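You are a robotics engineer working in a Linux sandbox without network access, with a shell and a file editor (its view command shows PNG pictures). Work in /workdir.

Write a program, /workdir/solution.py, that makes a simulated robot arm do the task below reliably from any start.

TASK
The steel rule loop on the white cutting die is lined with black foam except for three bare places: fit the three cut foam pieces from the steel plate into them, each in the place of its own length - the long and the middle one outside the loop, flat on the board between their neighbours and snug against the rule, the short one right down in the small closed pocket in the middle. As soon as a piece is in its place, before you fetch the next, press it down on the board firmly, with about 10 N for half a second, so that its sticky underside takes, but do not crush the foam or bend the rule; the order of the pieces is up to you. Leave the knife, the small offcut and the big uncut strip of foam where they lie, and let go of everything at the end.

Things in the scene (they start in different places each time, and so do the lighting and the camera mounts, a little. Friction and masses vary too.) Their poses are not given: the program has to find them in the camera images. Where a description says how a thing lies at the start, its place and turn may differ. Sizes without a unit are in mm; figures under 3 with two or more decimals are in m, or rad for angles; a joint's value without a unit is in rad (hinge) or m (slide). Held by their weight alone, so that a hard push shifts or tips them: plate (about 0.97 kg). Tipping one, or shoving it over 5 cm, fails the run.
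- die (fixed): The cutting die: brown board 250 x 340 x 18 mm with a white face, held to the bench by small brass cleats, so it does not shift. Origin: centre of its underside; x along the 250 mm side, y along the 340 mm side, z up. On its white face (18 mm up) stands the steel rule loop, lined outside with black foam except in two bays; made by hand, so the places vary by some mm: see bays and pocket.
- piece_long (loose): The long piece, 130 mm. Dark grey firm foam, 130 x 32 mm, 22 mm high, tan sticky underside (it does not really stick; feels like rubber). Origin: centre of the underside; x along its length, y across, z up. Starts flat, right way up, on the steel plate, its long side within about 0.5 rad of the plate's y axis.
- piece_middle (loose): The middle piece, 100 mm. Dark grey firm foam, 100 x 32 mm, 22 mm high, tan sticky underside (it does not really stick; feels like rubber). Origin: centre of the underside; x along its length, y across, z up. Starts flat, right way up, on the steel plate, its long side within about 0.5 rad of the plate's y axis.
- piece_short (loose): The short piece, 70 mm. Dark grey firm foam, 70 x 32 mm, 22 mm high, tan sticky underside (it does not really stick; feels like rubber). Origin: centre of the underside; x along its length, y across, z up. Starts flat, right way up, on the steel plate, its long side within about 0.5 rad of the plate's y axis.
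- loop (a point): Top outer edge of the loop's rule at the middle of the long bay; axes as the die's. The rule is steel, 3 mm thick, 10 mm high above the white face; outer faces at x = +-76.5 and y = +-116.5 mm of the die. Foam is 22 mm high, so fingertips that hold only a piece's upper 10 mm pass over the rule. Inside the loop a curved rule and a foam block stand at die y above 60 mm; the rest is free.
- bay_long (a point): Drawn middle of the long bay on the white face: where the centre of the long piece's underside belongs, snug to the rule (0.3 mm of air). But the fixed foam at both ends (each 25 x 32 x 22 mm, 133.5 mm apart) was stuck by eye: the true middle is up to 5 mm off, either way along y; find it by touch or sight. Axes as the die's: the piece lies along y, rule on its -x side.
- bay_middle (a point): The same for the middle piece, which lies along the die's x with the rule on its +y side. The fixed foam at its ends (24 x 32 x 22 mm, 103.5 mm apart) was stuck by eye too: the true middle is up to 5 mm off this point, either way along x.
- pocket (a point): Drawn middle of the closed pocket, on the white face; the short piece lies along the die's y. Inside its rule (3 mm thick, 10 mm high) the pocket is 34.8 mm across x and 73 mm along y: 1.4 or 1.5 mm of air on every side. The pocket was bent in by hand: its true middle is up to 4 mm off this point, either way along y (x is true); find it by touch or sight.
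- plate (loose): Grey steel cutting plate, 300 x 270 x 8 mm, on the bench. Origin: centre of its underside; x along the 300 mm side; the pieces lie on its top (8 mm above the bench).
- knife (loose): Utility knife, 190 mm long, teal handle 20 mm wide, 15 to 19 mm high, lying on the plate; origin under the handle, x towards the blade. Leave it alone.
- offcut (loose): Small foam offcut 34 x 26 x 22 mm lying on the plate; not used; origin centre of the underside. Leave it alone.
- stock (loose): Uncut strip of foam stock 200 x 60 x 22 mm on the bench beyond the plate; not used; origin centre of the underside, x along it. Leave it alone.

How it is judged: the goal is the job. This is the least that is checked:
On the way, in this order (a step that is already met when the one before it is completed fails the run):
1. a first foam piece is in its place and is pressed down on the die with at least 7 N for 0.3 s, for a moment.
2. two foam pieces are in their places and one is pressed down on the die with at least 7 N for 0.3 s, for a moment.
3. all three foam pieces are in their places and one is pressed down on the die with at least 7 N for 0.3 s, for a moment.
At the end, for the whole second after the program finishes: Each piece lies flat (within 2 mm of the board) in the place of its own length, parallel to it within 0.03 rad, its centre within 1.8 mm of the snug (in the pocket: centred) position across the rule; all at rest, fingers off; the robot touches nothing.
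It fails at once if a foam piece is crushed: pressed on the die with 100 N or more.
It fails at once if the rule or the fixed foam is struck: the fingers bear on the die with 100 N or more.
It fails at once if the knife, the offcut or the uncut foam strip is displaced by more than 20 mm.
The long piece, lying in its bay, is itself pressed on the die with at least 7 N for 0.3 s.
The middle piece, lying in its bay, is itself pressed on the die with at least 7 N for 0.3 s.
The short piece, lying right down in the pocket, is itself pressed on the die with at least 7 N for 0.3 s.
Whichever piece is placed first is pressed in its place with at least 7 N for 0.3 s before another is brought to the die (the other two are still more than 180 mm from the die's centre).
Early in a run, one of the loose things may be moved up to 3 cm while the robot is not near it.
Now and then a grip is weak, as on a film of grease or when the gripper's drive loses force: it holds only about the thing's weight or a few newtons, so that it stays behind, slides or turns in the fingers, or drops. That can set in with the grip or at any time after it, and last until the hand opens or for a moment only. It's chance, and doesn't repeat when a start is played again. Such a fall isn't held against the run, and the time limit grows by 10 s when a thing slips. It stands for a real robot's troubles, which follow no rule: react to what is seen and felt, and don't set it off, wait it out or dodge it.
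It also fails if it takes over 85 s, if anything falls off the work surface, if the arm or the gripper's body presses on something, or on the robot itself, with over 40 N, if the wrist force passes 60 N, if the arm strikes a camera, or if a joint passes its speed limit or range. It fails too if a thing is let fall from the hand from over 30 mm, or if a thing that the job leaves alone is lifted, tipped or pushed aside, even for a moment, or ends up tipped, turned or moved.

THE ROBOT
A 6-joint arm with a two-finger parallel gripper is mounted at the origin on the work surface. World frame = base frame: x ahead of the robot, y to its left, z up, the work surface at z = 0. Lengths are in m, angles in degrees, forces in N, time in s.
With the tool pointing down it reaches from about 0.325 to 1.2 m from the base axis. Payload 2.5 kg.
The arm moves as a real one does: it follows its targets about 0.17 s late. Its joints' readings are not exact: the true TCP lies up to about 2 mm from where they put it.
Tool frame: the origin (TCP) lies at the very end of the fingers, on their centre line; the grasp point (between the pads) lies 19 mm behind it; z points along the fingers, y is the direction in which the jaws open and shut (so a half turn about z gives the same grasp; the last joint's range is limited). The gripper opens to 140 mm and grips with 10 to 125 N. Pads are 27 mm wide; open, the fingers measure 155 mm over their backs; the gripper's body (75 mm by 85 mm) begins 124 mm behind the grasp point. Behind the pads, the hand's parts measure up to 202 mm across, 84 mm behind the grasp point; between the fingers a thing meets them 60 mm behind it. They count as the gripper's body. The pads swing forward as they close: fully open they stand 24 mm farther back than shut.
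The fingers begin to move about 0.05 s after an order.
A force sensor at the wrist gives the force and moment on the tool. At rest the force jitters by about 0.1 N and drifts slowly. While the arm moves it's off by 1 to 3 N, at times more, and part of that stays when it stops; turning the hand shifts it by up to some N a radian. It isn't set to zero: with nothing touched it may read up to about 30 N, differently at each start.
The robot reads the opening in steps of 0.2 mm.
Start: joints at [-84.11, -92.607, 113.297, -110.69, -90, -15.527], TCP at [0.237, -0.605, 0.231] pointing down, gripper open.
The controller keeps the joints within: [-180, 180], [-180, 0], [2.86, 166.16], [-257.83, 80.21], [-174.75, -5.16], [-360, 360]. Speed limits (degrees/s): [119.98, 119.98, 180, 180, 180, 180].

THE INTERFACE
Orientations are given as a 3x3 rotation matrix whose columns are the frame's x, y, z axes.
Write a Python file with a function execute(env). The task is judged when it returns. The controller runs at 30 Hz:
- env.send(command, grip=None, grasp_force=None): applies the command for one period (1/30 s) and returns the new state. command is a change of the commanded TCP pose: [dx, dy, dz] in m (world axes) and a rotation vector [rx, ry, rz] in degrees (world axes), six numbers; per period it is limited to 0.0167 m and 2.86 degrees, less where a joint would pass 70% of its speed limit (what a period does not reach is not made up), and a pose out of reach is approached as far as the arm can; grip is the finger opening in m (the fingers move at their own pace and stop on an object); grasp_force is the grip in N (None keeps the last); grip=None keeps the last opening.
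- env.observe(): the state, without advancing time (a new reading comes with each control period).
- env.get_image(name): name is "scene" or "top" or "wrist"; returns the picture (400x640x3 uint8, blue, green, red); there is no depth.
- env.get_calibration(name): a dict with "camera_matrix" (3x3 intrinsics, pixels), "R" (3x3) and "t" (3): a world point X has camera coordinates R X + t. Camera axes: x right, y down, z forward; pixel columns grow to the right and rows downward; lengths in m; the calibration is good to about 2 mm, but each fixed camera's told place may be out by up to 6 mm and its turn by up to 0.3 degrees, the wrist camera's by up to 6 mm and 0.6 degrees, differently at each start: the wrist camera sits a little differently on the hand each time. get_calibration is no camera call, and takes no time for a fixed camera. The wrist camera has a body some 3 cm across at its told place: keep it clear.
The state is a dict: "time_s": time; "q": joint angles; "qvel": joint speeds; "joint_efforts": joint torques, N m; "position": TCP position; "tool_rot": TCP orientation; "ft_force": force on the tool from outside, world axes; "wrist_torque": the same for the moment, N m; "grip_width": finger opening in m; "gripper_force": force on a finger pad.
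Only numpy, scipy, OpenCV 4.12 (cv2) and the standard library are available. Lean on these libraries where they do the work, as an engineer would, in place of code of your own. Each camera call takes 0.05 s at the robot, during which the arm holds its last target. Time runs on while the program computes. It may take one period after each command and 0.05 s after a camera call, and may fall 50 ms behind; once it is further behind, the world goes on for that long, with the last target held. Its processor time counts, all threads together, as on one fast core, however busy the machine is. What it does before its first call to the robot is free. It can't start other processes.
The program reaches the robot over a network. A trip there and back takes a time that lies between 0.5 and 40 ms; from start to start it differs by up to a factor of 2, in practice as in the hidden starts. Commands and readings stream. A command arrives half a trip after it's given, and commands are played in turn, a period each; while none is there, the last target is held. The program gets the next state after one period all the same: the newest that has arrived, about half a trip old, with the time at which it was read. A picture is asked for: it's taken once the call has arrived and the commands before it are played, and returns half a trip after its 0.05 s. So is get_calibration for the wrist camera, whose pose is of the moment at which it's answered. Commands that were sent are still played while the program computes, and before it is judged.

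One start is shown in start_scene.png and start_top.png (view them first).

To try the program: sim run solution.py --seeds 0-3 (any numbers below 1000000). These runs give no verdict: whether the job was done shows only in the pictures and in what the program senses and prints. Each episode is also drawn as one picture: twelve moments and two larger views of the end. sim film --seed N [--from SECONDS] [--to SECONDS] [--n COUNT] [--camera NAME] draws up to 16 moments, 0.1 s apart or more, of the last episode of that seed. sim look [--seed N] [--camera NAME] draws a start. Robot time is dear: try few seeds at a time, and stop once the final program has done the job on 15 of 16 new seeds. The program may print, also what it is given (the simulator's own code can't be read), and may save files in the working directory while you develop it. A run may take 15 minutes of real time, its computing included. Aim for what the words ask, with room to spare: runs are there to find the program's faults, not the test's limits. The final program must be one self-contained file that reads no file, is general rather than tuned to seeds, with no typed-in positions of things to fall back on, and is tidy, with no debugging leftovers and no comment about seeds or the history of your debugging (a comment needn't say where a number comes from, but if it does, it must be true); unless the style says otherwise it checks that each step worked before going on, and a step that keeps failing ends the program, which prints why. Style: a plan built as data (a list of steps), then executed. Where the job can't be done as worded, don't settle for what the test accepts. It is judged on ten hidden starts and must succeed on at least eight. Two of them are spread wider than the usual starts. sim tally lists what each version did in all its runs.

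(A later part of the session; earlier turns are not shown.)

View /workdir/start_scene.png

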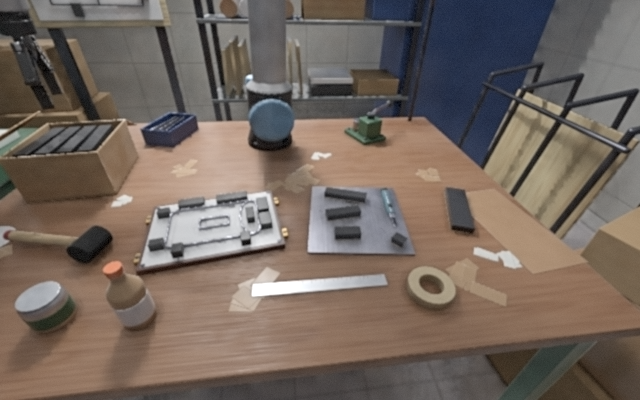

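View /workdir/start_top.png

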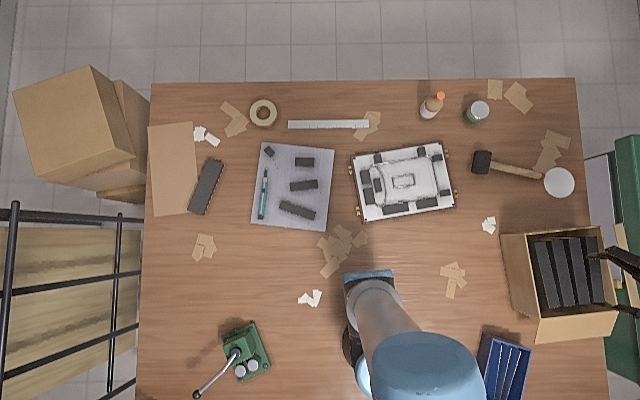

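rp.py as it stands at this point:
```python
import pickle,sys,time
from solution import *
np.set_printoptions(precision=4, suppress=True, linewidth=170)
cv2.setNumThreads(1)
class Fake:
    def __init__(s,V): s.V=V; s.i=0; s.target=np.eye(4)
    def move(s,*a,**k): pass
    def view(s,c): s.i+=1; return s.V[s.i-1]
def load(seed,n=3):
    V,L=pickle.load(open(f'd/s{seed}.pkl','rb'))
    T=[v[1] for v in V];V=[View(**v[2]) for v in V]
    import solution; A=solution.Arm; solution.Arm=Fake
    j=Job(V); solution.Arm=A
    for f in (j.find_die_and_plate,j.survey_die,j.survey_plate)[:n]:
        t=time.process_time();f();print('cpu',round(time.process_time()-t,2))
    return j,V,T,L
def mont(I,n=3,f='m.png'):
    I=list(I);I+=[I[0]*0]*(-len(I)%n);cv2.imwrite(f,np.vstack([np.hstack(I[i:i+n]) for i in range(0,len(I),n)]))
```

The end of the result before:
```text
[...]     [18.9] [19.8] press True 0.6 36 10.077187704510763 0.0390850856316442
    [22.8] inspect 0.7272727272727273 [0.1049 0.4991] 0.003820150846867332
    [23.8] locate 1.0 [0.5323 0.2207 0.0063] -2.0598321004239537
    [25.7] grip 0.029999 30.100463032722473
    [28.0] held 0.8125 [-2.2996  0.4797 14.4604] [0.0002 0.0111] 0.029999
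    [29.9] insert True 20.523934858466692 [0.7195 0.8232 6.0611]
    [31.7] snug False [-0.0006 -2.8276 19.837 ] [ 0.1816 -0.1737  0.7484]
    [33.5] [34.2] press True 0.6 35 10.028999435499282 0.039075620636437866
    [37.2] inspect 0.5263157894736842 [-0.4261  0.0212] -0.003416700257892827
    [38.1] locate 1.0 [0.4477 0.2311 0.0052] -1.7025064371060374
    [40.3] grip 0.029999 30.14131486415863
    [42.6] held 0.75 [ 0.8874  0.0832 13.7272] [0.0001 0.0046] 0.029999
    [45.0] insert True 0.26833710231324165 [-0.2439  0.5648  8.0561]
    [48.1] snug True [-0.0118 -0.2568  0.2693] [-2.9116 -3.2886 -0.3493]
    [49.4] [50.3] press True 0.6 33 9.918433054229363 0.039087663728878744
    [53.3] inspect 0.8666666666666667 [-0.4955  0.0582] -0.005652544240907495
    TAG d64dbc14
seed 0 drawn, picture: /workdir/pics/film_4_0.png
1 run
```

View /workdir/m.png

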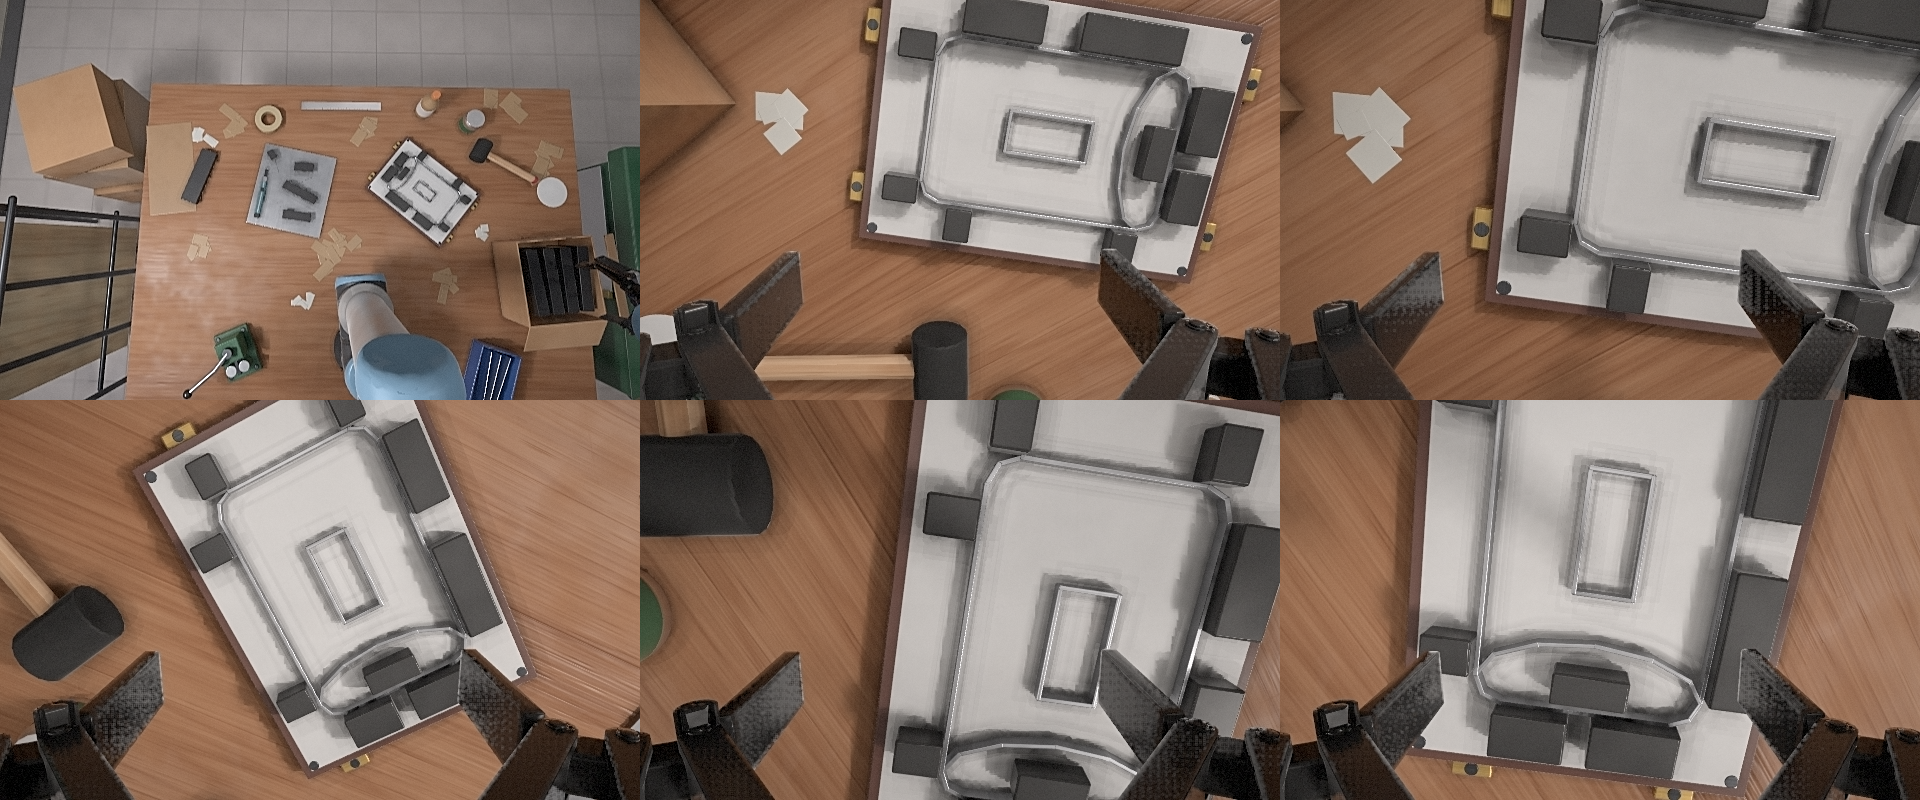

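```bash
cd /workdir; python3 -c "
from rp import *
j,V,T,L=load(0);print(len(V),T)
mont([cv2.resize(v.image[60:400,220:410],None,fx=1.7,fy=1.7,interpolation=cv2.INTER_CUBIC) for v in V[7:]],6)
mont([cv2.resize(v.image[90:400,240:390],None,fx=4,fy=4,interpolation=cv2.INTER_CUBIC) for v in V[10::6]],3,'a.png')
for a,b in ((18.2,19),(20.8,22.4),(31.2,31.8),(48.4,49.6)):
  m=L[(L[:,0]>a)&(L[:,0]<b)];print(np.c_[m[:,0],m[:,1:4]*1e3,m[:,6]*1e3,m[:,7:10]-m[0,7:10]].round(2))
"
```

View /workdir/m.png

View /workdir/a.png

```text
die 92.83651733398438 0.5459999999999999 -0.228 -0.6981317007977318
plate 0.9138972163200378 0.54 0.252 -0.17453292519943295
cpu 0.5
fit [ 0.5457 -0.224   0.018 ] -0.6776498882456832 [-0.0004  0.0002] [ 2.2854  1.9691  1.573  -8.596  -3.3061 -7.3636  2.2071] 1.0
place short 4.1000000000000005 0.18161549
place long -3.0 0.31427035
place middle -1.6 0.22811577
cpu 0.14
search short 0.26975157856941223 [0.6283 0.2061] -1.6580627893946132
search long 0.16017478704452515 [0.5337 0.221 ] -2.0943951023931953
search middle 0.20612020790576935 [0.4491 0.2315] -1.7453292519943295
cpu 0.45
25 [0.0583, 3.3167, 4.4667, 5.95, 7.2, 8.3167, 10.3083, 11.8083, 13.3167, 13.6333, 15.95, 17.4667, 23.75, 25.6667, 27.25, 27.5667, 29.8833, 31.0, 38.15, 40.3, 41.8833, 42.2, 44.95, 46.0667, 54.2167]
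[[  18.23  544.13 -226.8    34.09   32.5     0.      0.      0.  ]
 [  18.27  544.13 -226.79   33.7    32.3     0.15    0.33    0.08]
 [  18.3   544.13 -226.76   33.4    32.1     0.55    0.29    0.32]
 [  18.33  544.12 -226.78   33.09   31.9     0.37    0.23    0.49]
 [  18.37  544.13 -226.8    32.86   31.7     0.27    0.23    0.57]
 [  18.4   544.14 -226.79   32.64   31.5     0.31    0.41    0.37]
 [  18.43  544.12 -226.8    32.4    31.3     0.06    0.36    0.45]
 [  18.47  544.14 -226.83   32.21   31.1     0.3     0.31    0.16]
 [  18.5   544.16 -226.82   32.     30.9     0.17    0.23    0.38]
 [  18.53  544.16 -226.82   31.8    30.7     0.19    0.34    0.62]
 [  18.57  544.16 -226.84   31.58   30.5     0.13    0.49    0.56]
 [  18.6   544.16 -226.79   31.38   30.3    -0.      0.54    0.45]
 [  18.63  544.21 -226.84   31.23   30.1    -0.88    1.31    6.62]
 [  18.67  544.33 -226.92   31.18   31.     -1.46    1.61    9.5 ]
 [  18.7   544.52 -227.09   31.2    31.     -1.82    2.11   12.67]
 [  18.73  544.57 -227.16   31.17   31.     -1.54    1.95   10.88]
 [  18.77  544.57 -227.15   31.2    31.     -0.84    1.17    7.89]
 [  18.8   544.57 -227.16   31.26   31.      0.45    0.38    4.89]
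 [  18.83  544.53 -227.11   31.24   31.      0.78    0.18    3.74]
 [  18.87  544.53 -227.13   31.28   31.      0.8     0.11    3.4 ]
 [  18.9   544.48 -227.08   31.25   31.      0.79    0.02    3.22]
 [  18.93  544.46 -227.08   31.25   31.      0.79    0.05    3.01]
 [  18.97  544.35 -226.98   31.17   31.      0.07    0.54    0.36]]
[[  20.83  543.17 -227.24   42.68   41.2     0.      0.      0.  ]
 [  20.87  543.17 -227.17   42.38   40.93    0.16    0.03   -0.28]
 [  20.9   543.15 -227.21   42.1    40.67    0.09   -0.01   -0.43]
 [  20.93  543.18 -227.2    41.85   40.4    -0.03   -0.12   -0.45]
 [  20.97  543.15 -227.21   41.6    40.13    0.22   -0.15   -0.45]
 [  21.    543.15 -227.19   41.33   39.87   -0.12   -0.1    -0.25]
 [  21.03  543.13 -227.19   41.03   39.6    -0.04    0.1    -0.25]
 [  21.07  543.15 -227.16   40.79   39.33    0.16   -0.08   -0.21]
 [  21.1   543.13 -227.16   40.5    39.07    0.23    0.07   -0.11]
 [  21.13  543.15 -227.18   40.22   38.8     0.13    0.25   -0.21]
 [  21.17  543.18 -227.21   40.02   38.53    0.26    0.01   -0.13]
 [  21.2   543.13 -227.17   39.71   38.27    0.16   -0.01   -0.02]
 [  21.23  543.15 -227.19   39.45   38.      0.43    0.     -0.11]
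 [  21.27  543.14 -227.21   39.18   37.73    0.1     0.22    0.68]
 [  21.3   543.29 -227.29   39.08   37.47   -1.84    1.81    9.93]
 [  21.33  543.48 -227.45   39.03   38.67   -3.87    3.23   16.08]
 [  21.37  543.56 -227.5    38.97   38.7    -8.49    6.4    25.64]
 [  21.4   543.59 -227.55   39.     38.78   -8.59    6.7    24.14]
 [  21.43  543.56 -227.53   39.04   38.85   -6.04    4.59   17.66]
 [  21.47  543.53 -227.51   39.09   38.89   -4.18    3.12   12.92]
 [  21.5   543.51 -227.44   39.09   38.9    -2.54    2.09    9.26]
 [  21.53  543.52 -227.45   39.14   38.9    -1.32    1.33    6.62]
 [  21.57  543.46 -227.45   39.14   38.89   -0.17    0.73    4.53]
 [  21.6   543.47 -227.44   39.14   38.86    0.43    0.15    3.41]
 [  21.63  543.45 -227.39   39.14   38.83    0.71   -0.06    2.58]
 [  21.67  543.43 -227.41   39.13   38.79    0.74   -0.01    2.55]
 [  21.7   543.45 -227.4    39.16   38.75    0.66   -0.07    2.67]
 [  21.73  543.44 -227.44   39.16   38.72    0.66    0.07    2.97]
 [  21.77  543.44 -227.42   39.14   38.68    0.51    0.32    3.65]
 [  21.8   543.46 -227.43   39.13   38.65    0.17    0.41    4.35]
 [  21.83  543.43 -227.43   39.1    38.63   -0.19    0.74    5.22]
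 [  21.87  543.47 -227.42   39.11   38.6    -0.53    0.91    6.21]
 [  21.9   543.49 -227.46   39.14   38.59   -1.03    1.2     6.94]
 [  21.93  543.49 -227.48   39.11   38.57   -1.27    1.35    7.79]
 [  21.97  543.51 -227.46   39.13   38.56   -1.63    1.6     8.44]
 [  22.    543.51 -227.47   39.09   38.55   -2.02    1.85    9.15]
 [  22.03  543.51 -227.47   39.1    38.55   -2.13    1.97    9.62]
 [  22.07  543.54 -227.47   39.11   38.55   -2.28    2.1    10.1 ]
 [  22.1   543.5  -227.46   39.07   38.55   -2.57    2.19   10.39]
 [  22.13  543.52 -227.47   39.1    38.55   -2.69    2.28   10.58]
 [  22.17  543.52 -227.45   39.08   38.56   -2.74    2.28   10.63]
 [  22.2   543.51 -227.44   39.07   38.56   -2.7     2.32   10.7 ]
 [  22.23  543.49 -227.47   39.05   38.57   -2.83    2.35   10.74]
 [  22.27  543.53 -227.48   39.1    38.57   -2.73    2.35   10.7 ]
 [  22.3   543.49 -227.46   39.07   38.58   -2.73    2.37   10.57]
 [  22.33  543.5  -227.45   39.07   38.58   -2.66    2.32   10.5 ]
 [  22.37  543.49 -227.47   39.08   38.58   -2.61    2.39   10.45]]
[[  31.23  619.99 -282.88   55.51   52.39    0.      0.      0.  ]
 [  31.27  620.01 -282.9    55.02   51.74   -0.18   -0.01   -0.41]
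 [  31.3   620.01 -282.88   54.43   51.09   -0.21    0.03   -0.09]
 [  31.33  619.97 -282.85   53.8    50.44   -0.32   -0.31    0.27]
 [  31.37  620.   -282.85   53.21   49.78   -0.54   -0.35    0.19]
 [  31.4   619.98 -282.89   52.57   49.13   -0.37    0.25    2.95]
 [  31.43  620.1  -282.96   52.1    48.48   -0.24    0.7     5.59]
 [  31.47  620.24 -283.01   51.59   51.48   -0.5     1.86    8.02]
 [  31.5   620.37 -283.1    51.12   51.48    0.54    1.68    7.71]
 [  31.53  620.4  -283.12   50.85   51.48    1.03    1.29    7.55]
 [  31.57  620.4  -283.1    50.91   51.48    0.53    0.7     6.81]
 [  31.6   620.37 -283.13   51.12   51.48    0.16    0.1     5.79]
 [  31.63  620.37 -283.15   51.34   51.48    0.17   -0.04    4.86]
 [  31.67  620.36 -283.15   51.49   51.48    0.23   -0.52    4.09]
 [  31.7   620.36 -283.15   51.6    51.57    0.29   -0.74    3.55]
 [  31.73  620.31 -283.15   51.68   51.83    0.26   -0.66    3.39]
 [  31.77  620.28 -283.15   51.71   52.1     0.25   -0.69    2.93]]
[[  48.43  463.4  -330.26   31.83   31.93    0.      0.      0.  ]
 [  48.47  463.37 -330.22   31.83   31.93    0.05    0.1     0.01]
 [  48.5   463.38 -330.21   31.87   31.93   -0.08   -0.06    0.13]
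 [  48.53  463.39 -330.22   31.89   31.93   -0.16    0.03    0.1 ]
 [  48.57  463.37 -330.24   31.9    31.93   -0.07    0.05    0.14]
 [  48.6   463.38 -330.2    31.89   31.93    0.03   -0.05    0.01]
 [  48.63  463.39 -330.2    31.9    31.93    0.     -0.16    0.07]
 [  48.67  463.43 -330.17   31.92   31.93   -0.03    0.01    0.13]
 [  48.7   463.49 -330.09   31.91   31.93   -0.04   -0.07    0.07]
 [  48.73  463.53 -330.08   31.92   31.93    0.01   -0.13    0.02]
 [  48.77  463.58 -329.98   31.92   31.93   -0.06   -0.06   -0.05]
 [  48.8   463.61 -329.91   31.91   31.93   -0.08    0.1     0.05]
 [  48.83  463.72 -329.84   31.94   31.93   -0.13   -0.02    0.08]
 [  48.87  463.78 -329.73   31.92   31.93    0.06   -0.11    0.12]
 [  48.9   463.87 -329.63   31.92   31.93   -0.02    0.01    0.12]
 [  48.93  463.92 -329.53   31.91   31.93    0.1    -0.06    0.08]
 [  48.97  463.99 -329.43   31.89   31.93    0.12   -0.11   -0.  ]
 [  49.    464.08 -329.34   31.9    31.93    0.17   -0.25    0.15]
 [  49.03  464.17 -329.22   31.89   31.93    0.18   -0.13    0.22]
 [  49.07  464.25 -329.13   31.92   31.94    0.16   -0.18    0.26]
 [  49.1   464.36 -329.     31.93   31.94    0.04   -0.04   -0.02]
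 [  49.13  464.43 -328.94   31.92   31.94   -0.67   -0.71    0.27]
 [  49.17  464.45 -328.87   31.93   31.94   -1.49   -1.31    0.05]
 [  49.2   464.53 -328.83   31.95   31.94   -2.07   -2.02   -0.08]
 [  49.23  464.54 -328.77   31.93   31.94   -2.75   -2.73   -0.24]
 [  49.27  464.62 -328.78   31.99   31.94   -3.39   -3.51   -0.51]
 [  49.3   464.59 -328.76   31.94   31.94   -3.23   -3.58   -0.26]
 [  49.33  464.61 -328.78   31.96   31.94   -2.94   -3.11   -0.32]
 [  49.37  464.57 -328.83   31.97   31.94   -2.87   -2.91   -0.17]
 [  49.4   464.55 -328.84   31.96   31.94   -2.79   -3.     -0.22]
 [  49.43  464.52 -328.88   31.96   31.94   -2.79   -2.94   -0.19]
 [  49.47  464.55 -328.86   31.97   31.94   -2.6    -2.87   -0.2 ]
 [  49.5   464.53 -328.86   31.96   31.94   -2.49   -2.82   -0.26]
 [  49.53  464.58 -328.82   31.97   31.94    0.      0.3     0.97]
 [  49.57  464.64 -328.69   31.93   31.94   -0.1     0.1     0.79]]
```

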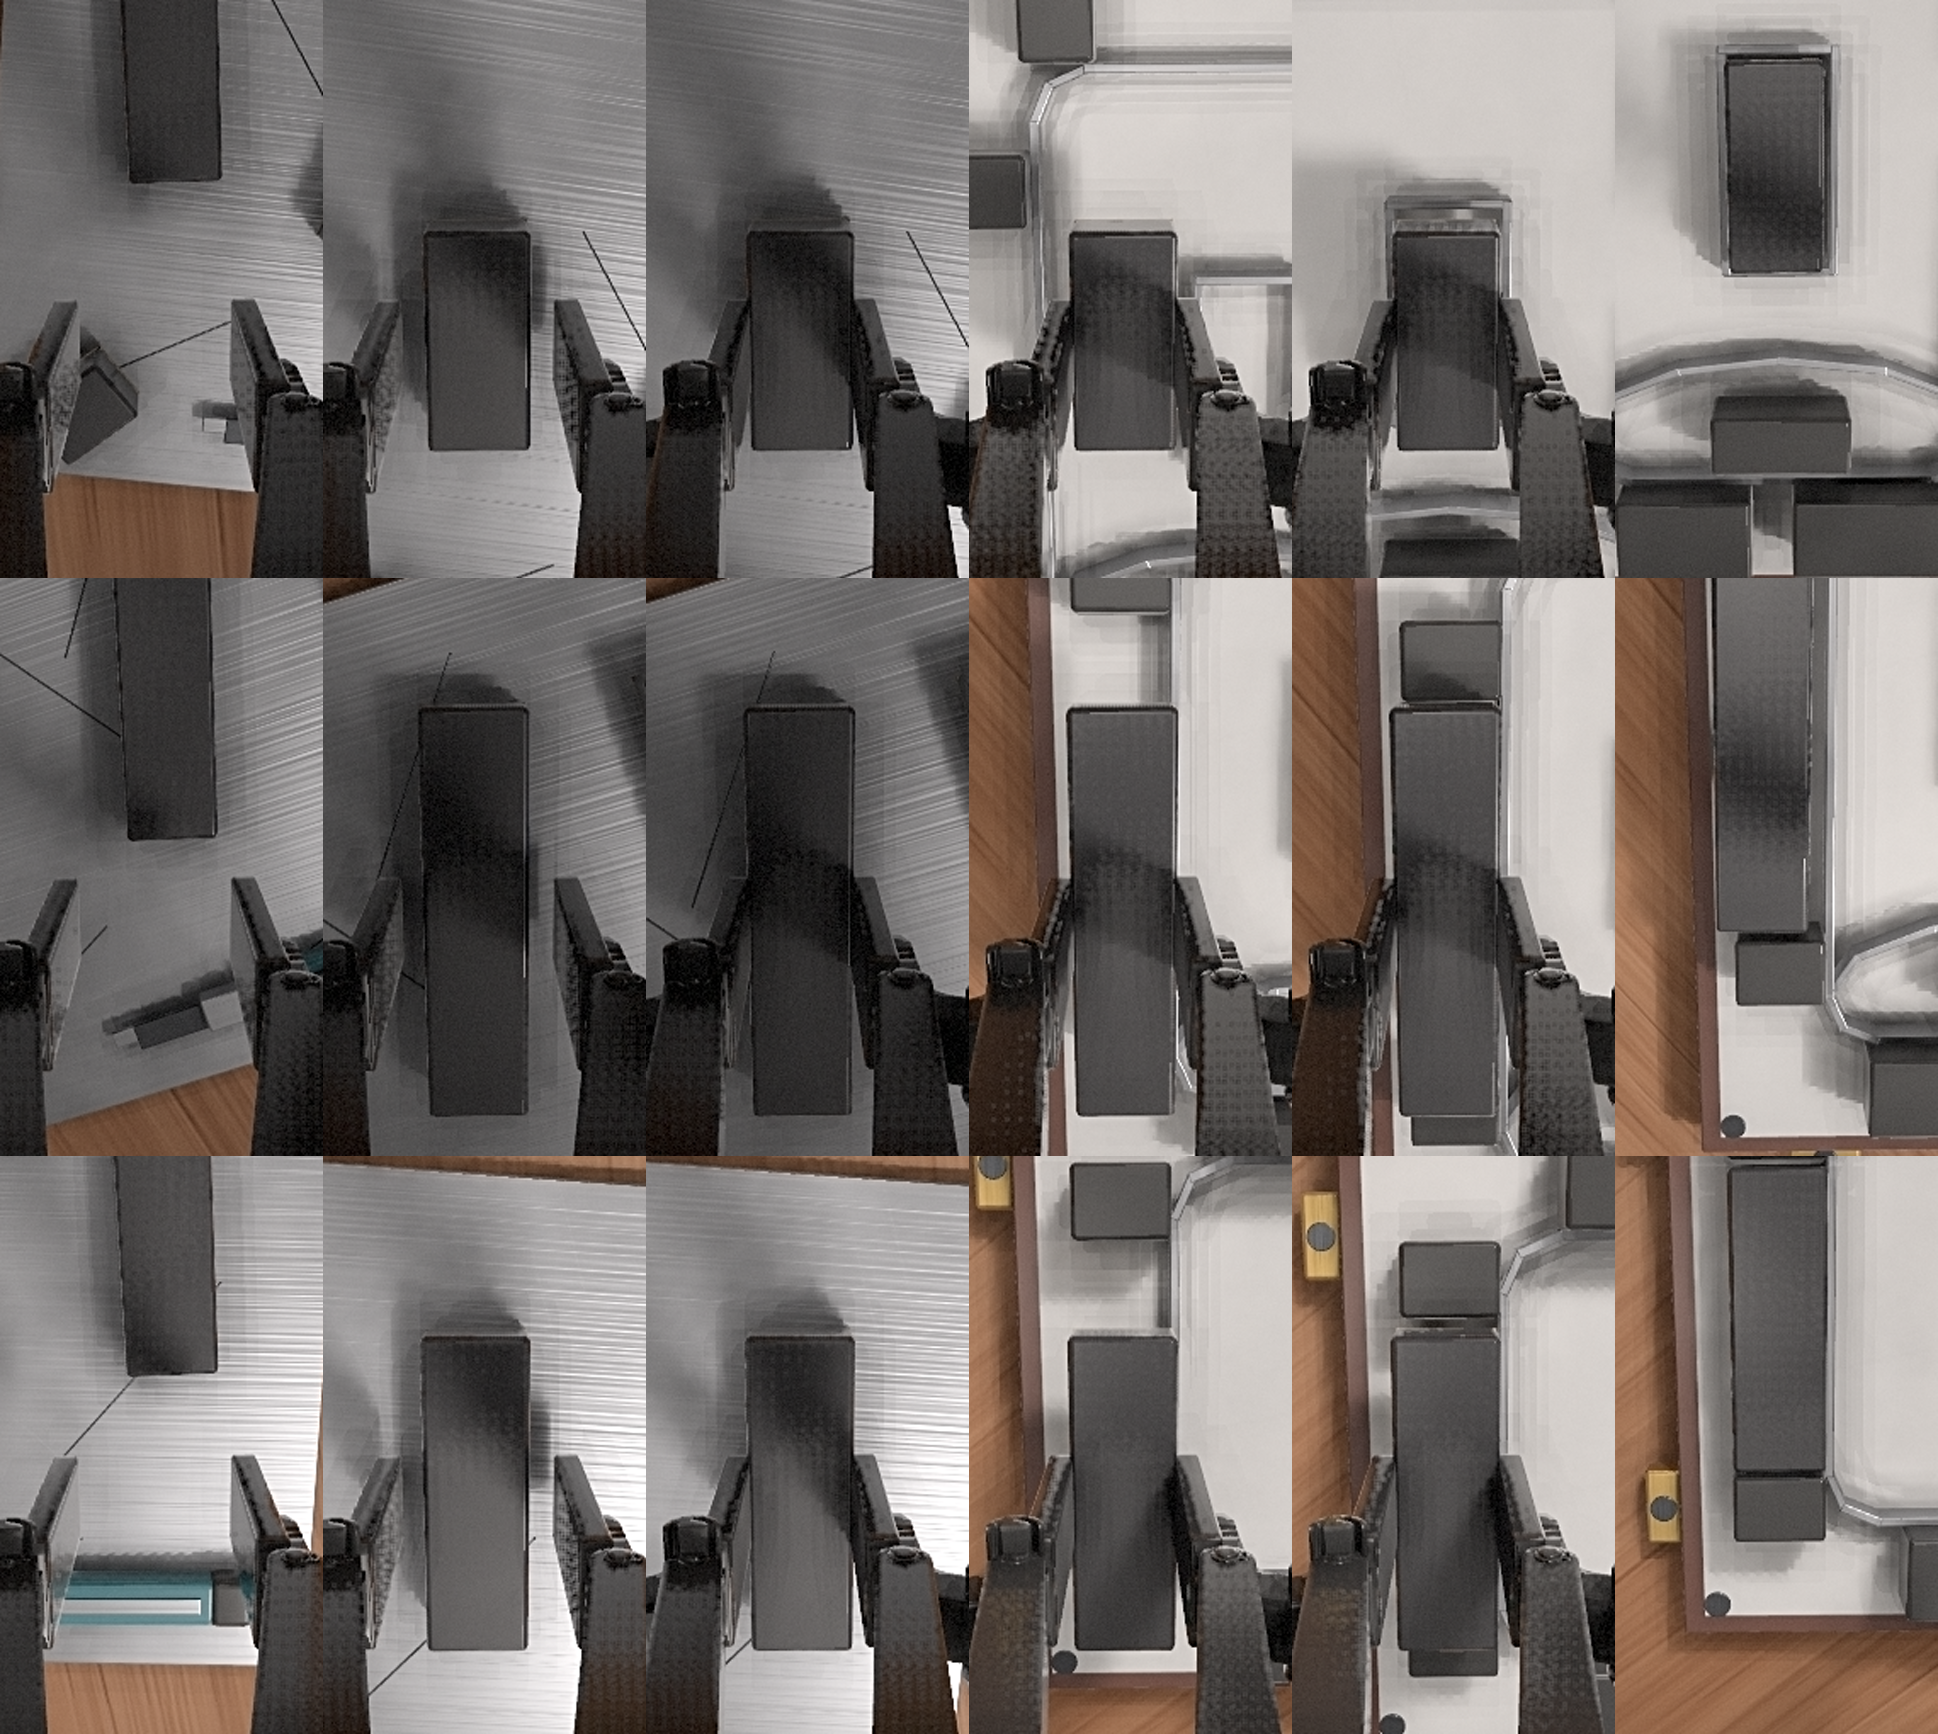

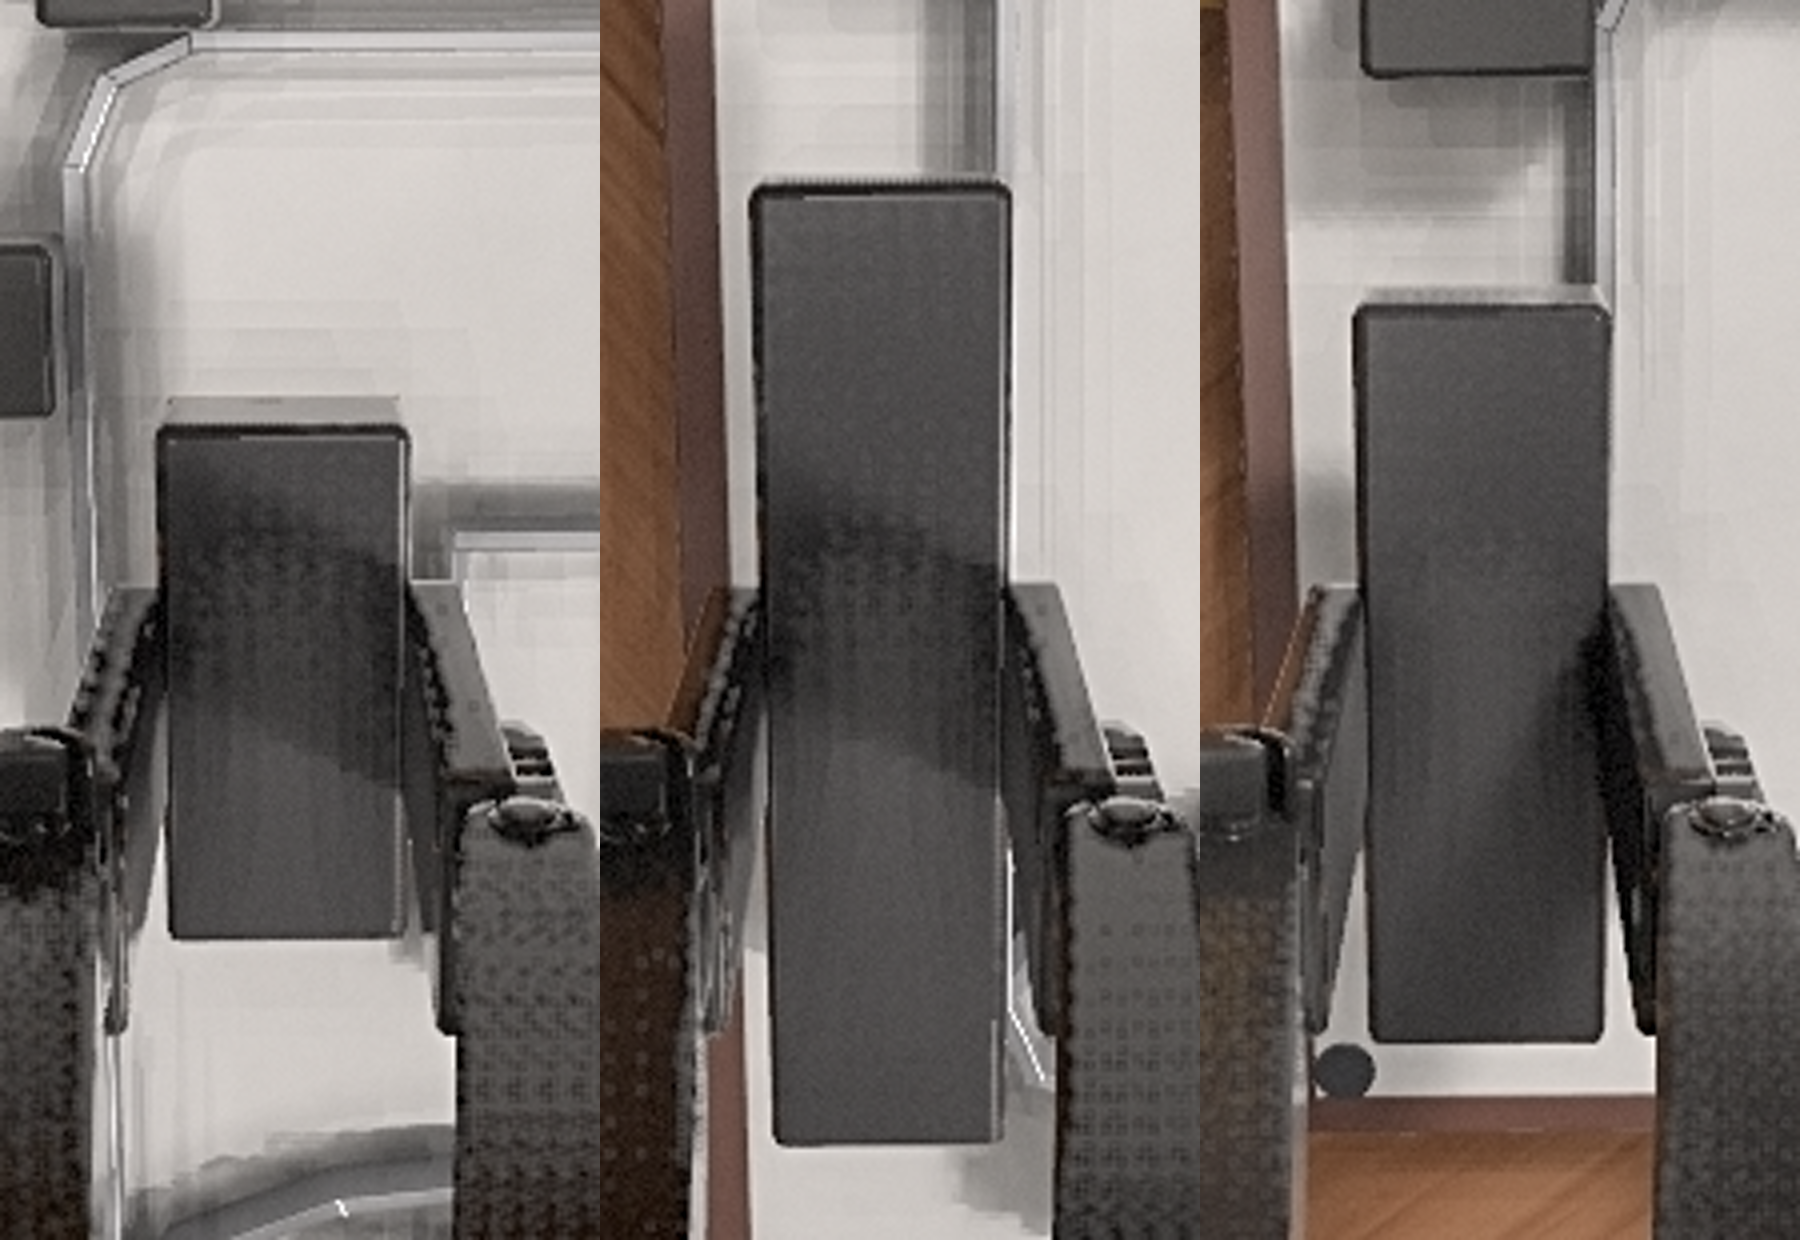

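```bash
cd /workdir; cat > t.py <<'E'
from rp import *
j,V,T,L=load(0)
for k,pc in enumerate(PIECES):
  for i in (8,9,10):
    v=V[i+6*k].corrected(j.mount)
    f=v.tool@POINT_DOWN@pose(z=-.013)
    o=outline((pc.length,FOAM_W),FOAM_H)
    off=np.arange(-35,36)*1e-4;lv=brightness(profiles(v,f,o,off));r=lv[:,10:]-lv[:,:-10];d=off[5+r.argmax(1)]*1e3
    ok=v.shows(apply(f,o[:,0]))
    m=[np.median(d[ok&(o[:,2]@n>.5)]) for n in ([1,0,0],[-1,0,0],[0,1,0],[0,-1,0])]
    print(pc.name,i,np.array(m),'dL %.2f dW %.2f'%(m[0]+m[1],m[2]+m[3]))
for a,b in ((18.55,18.8),(21.2,21.5),(31.3,31.7),(49.1,49.4)):
  m=L[(L[:,0]>a)&(L[:,0]<b)];print(np.c_[m[:,0],m[:,7:10]-m[0,7:10],m[:,12:15]-m[0,12:15]].round(3))
for b in LINING:
  M=[]
  for v in V[1:6]:
    v=v.corrected(j.mount);f=j.die@pose(*b[:2]);o=outline(b[2:],FOAM_H);e=apply(np.linalg.inv(f),v.eye)
    lv=brightness(profiles(v,f,o,off));r=lv[:,10:]-lv[:,:-10];d=off[5+r.argmax(1)]*1e3
    ok=v.shows(apply(f,o[:,0]))&(((e-o[:,0])*o[:,2]).sum(1)<0)
    M.append([np.median(d[ok&(o[:,2]@n>.5)]) for n in ([1,0,0],[-1,0,0],[0,1,0],[0,-1,0])])
  print(b,np.nanmedian(M,0))
E
python3 t.py 2>/dev/null | tail -n +13
```

```text
short 8 [ 0.3  -1.3  -0.85 -0.05] dL -1.00 dW -0.90
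short 9 [ 0.2  -1.4  -0.95 -0.05] dL -1.20 dW -1.00
short 10 [ 0.1 -1.4 -0.8 -1.5] dL -1.30 dW -2.30
long 8 [-0.7 -1.2 -0.4 -0.6] dL -1.90 dW -1.00
long 9 [-0.8 -1.3 -1.1  0. ] dL -2.10 dW -1.10
long 10 [-0.6 -1.2 -0.8  0.2] dL -1.80 dW -0.60
middle 8 [ 0.  -1.3 -0.4 -0.5] dL -1.30 dW -0.90
middle 9 [ 0.   -1.3  -1.15  0.  ] dL -1.30 dW -1.15
middle 10 [ 0.1  -1.3  -0.75 -0.1 ] dL -1.20 dW -0.85
[[18.567  0.     0.     0.     0.     0.     0.   ]
 [18.6   -0.136  0.05  -0.11  -0.004  0.008 -0.003]
 [18.633 -1.008  0.82   6.064  0.253  0.375 -0.002]
 [18.667 -1.589  1.117  8.937  0.45   0.616  0.003]
 [18.7   -1.954  1.615 12.109  0.632  0.836 -0.011]
 [18.733 -1.674  1.461 10.323  0.536  0.691  0.   ]
 [18.767 -0.969  0.683  7.334  0.275  0.372 -0.002]]
[[21.233  0.     0.     0.     0.     0.     0.   ]
 [21.267 -0.331  0.222  0.792  0.037  0.012  0.006]
 [21.3   -2.263  1.806 10.041  0.559  0.639  0.009]
 [21.333 -4.293  3.227 16.185  1.215  1.471 -0.014]
 [21.367 -8.914  6.393 25.753  2.351  3.056 -0.043]
 [21.4   -9.021  6.697 24.25   2.405  3.124 -0.038]
 [21.433 -6.471  4.592 17.767  1.7    2.173 -0.026]
 [21.467 -4.607  3.113 13.024  1.174  1.481 -0.012]]
[[31.333  0.     0.     0.     0.     0.     0.   ]
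 [31.367 -0.223 -0.036 -0.077  0.014 -0.     0.01 ]
 [31.4   -0.051  0.561  2.683  0.105  0.063 -0.014]
 [31.433  0.086  1.01   5.327  0.246  0.151 -0.036]
 [31.467 -0.174  2.176  7.753  0.355  0.25  -0.074]
 [31.5    0.861  1.991  7.448  0.297 -0.066 -0.026]
 [31.533  1.352  1.605  7.286  0.168 -0.125 -0.001]
 [31.567  0.854  1.009  6.543  0.049 -0.036  0.014]
 [31.6    0.481  0.413  5.52  -0.058  0.032  0.012]
 [31.633  0.487  0.275  4.597 -0.193  0.006  0.031]
 [31.667  0.55  -0.211  3.829 -0.285 -0.037  0.04 ]]
[[49.133  0.     0.     0.     0.     0.     0.   ]
 [49.167 -0.821 -0.598 -0.22  -0.245  0.263  0.043]
 [49.2   -1.408 -1.306 -0.351 -0.516  0.496  0.078]
 [49.233 -2.086 -2.016 -0.511 -0.793  0.732  0.122]
 [49.267 -2.719 -2.797 -0.775 -1.074  0.969  0.148]
 [49.3   -2.567 -2.866 -0.524 -1.072  0.983  0.144]
 [49.333 -2.279 -2.395 -0.587 -0.916  0.856  0.128]
 [49.367 -2.2   -2.199 -0.434 -0.839  0.799  0.127]]
[-0.0925  0.05    0.032   0.09  ] [  nan -0.85 -0.9    nan]
[-0.0925 -0.061   0.032   0.07  ] [ nan -1.  -1.5  0.8]
[-0.034   0.1325  0.06    0.032 ] [ 0.  -0.6 -1.4  nan]
[0.036  0.1325 0.05   0.032 ] [-0.6 -0.1 -1.3  nan]
[0.    0.094 0.05  0.022] [-0.2 -1.2 -0.2  nan]
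```

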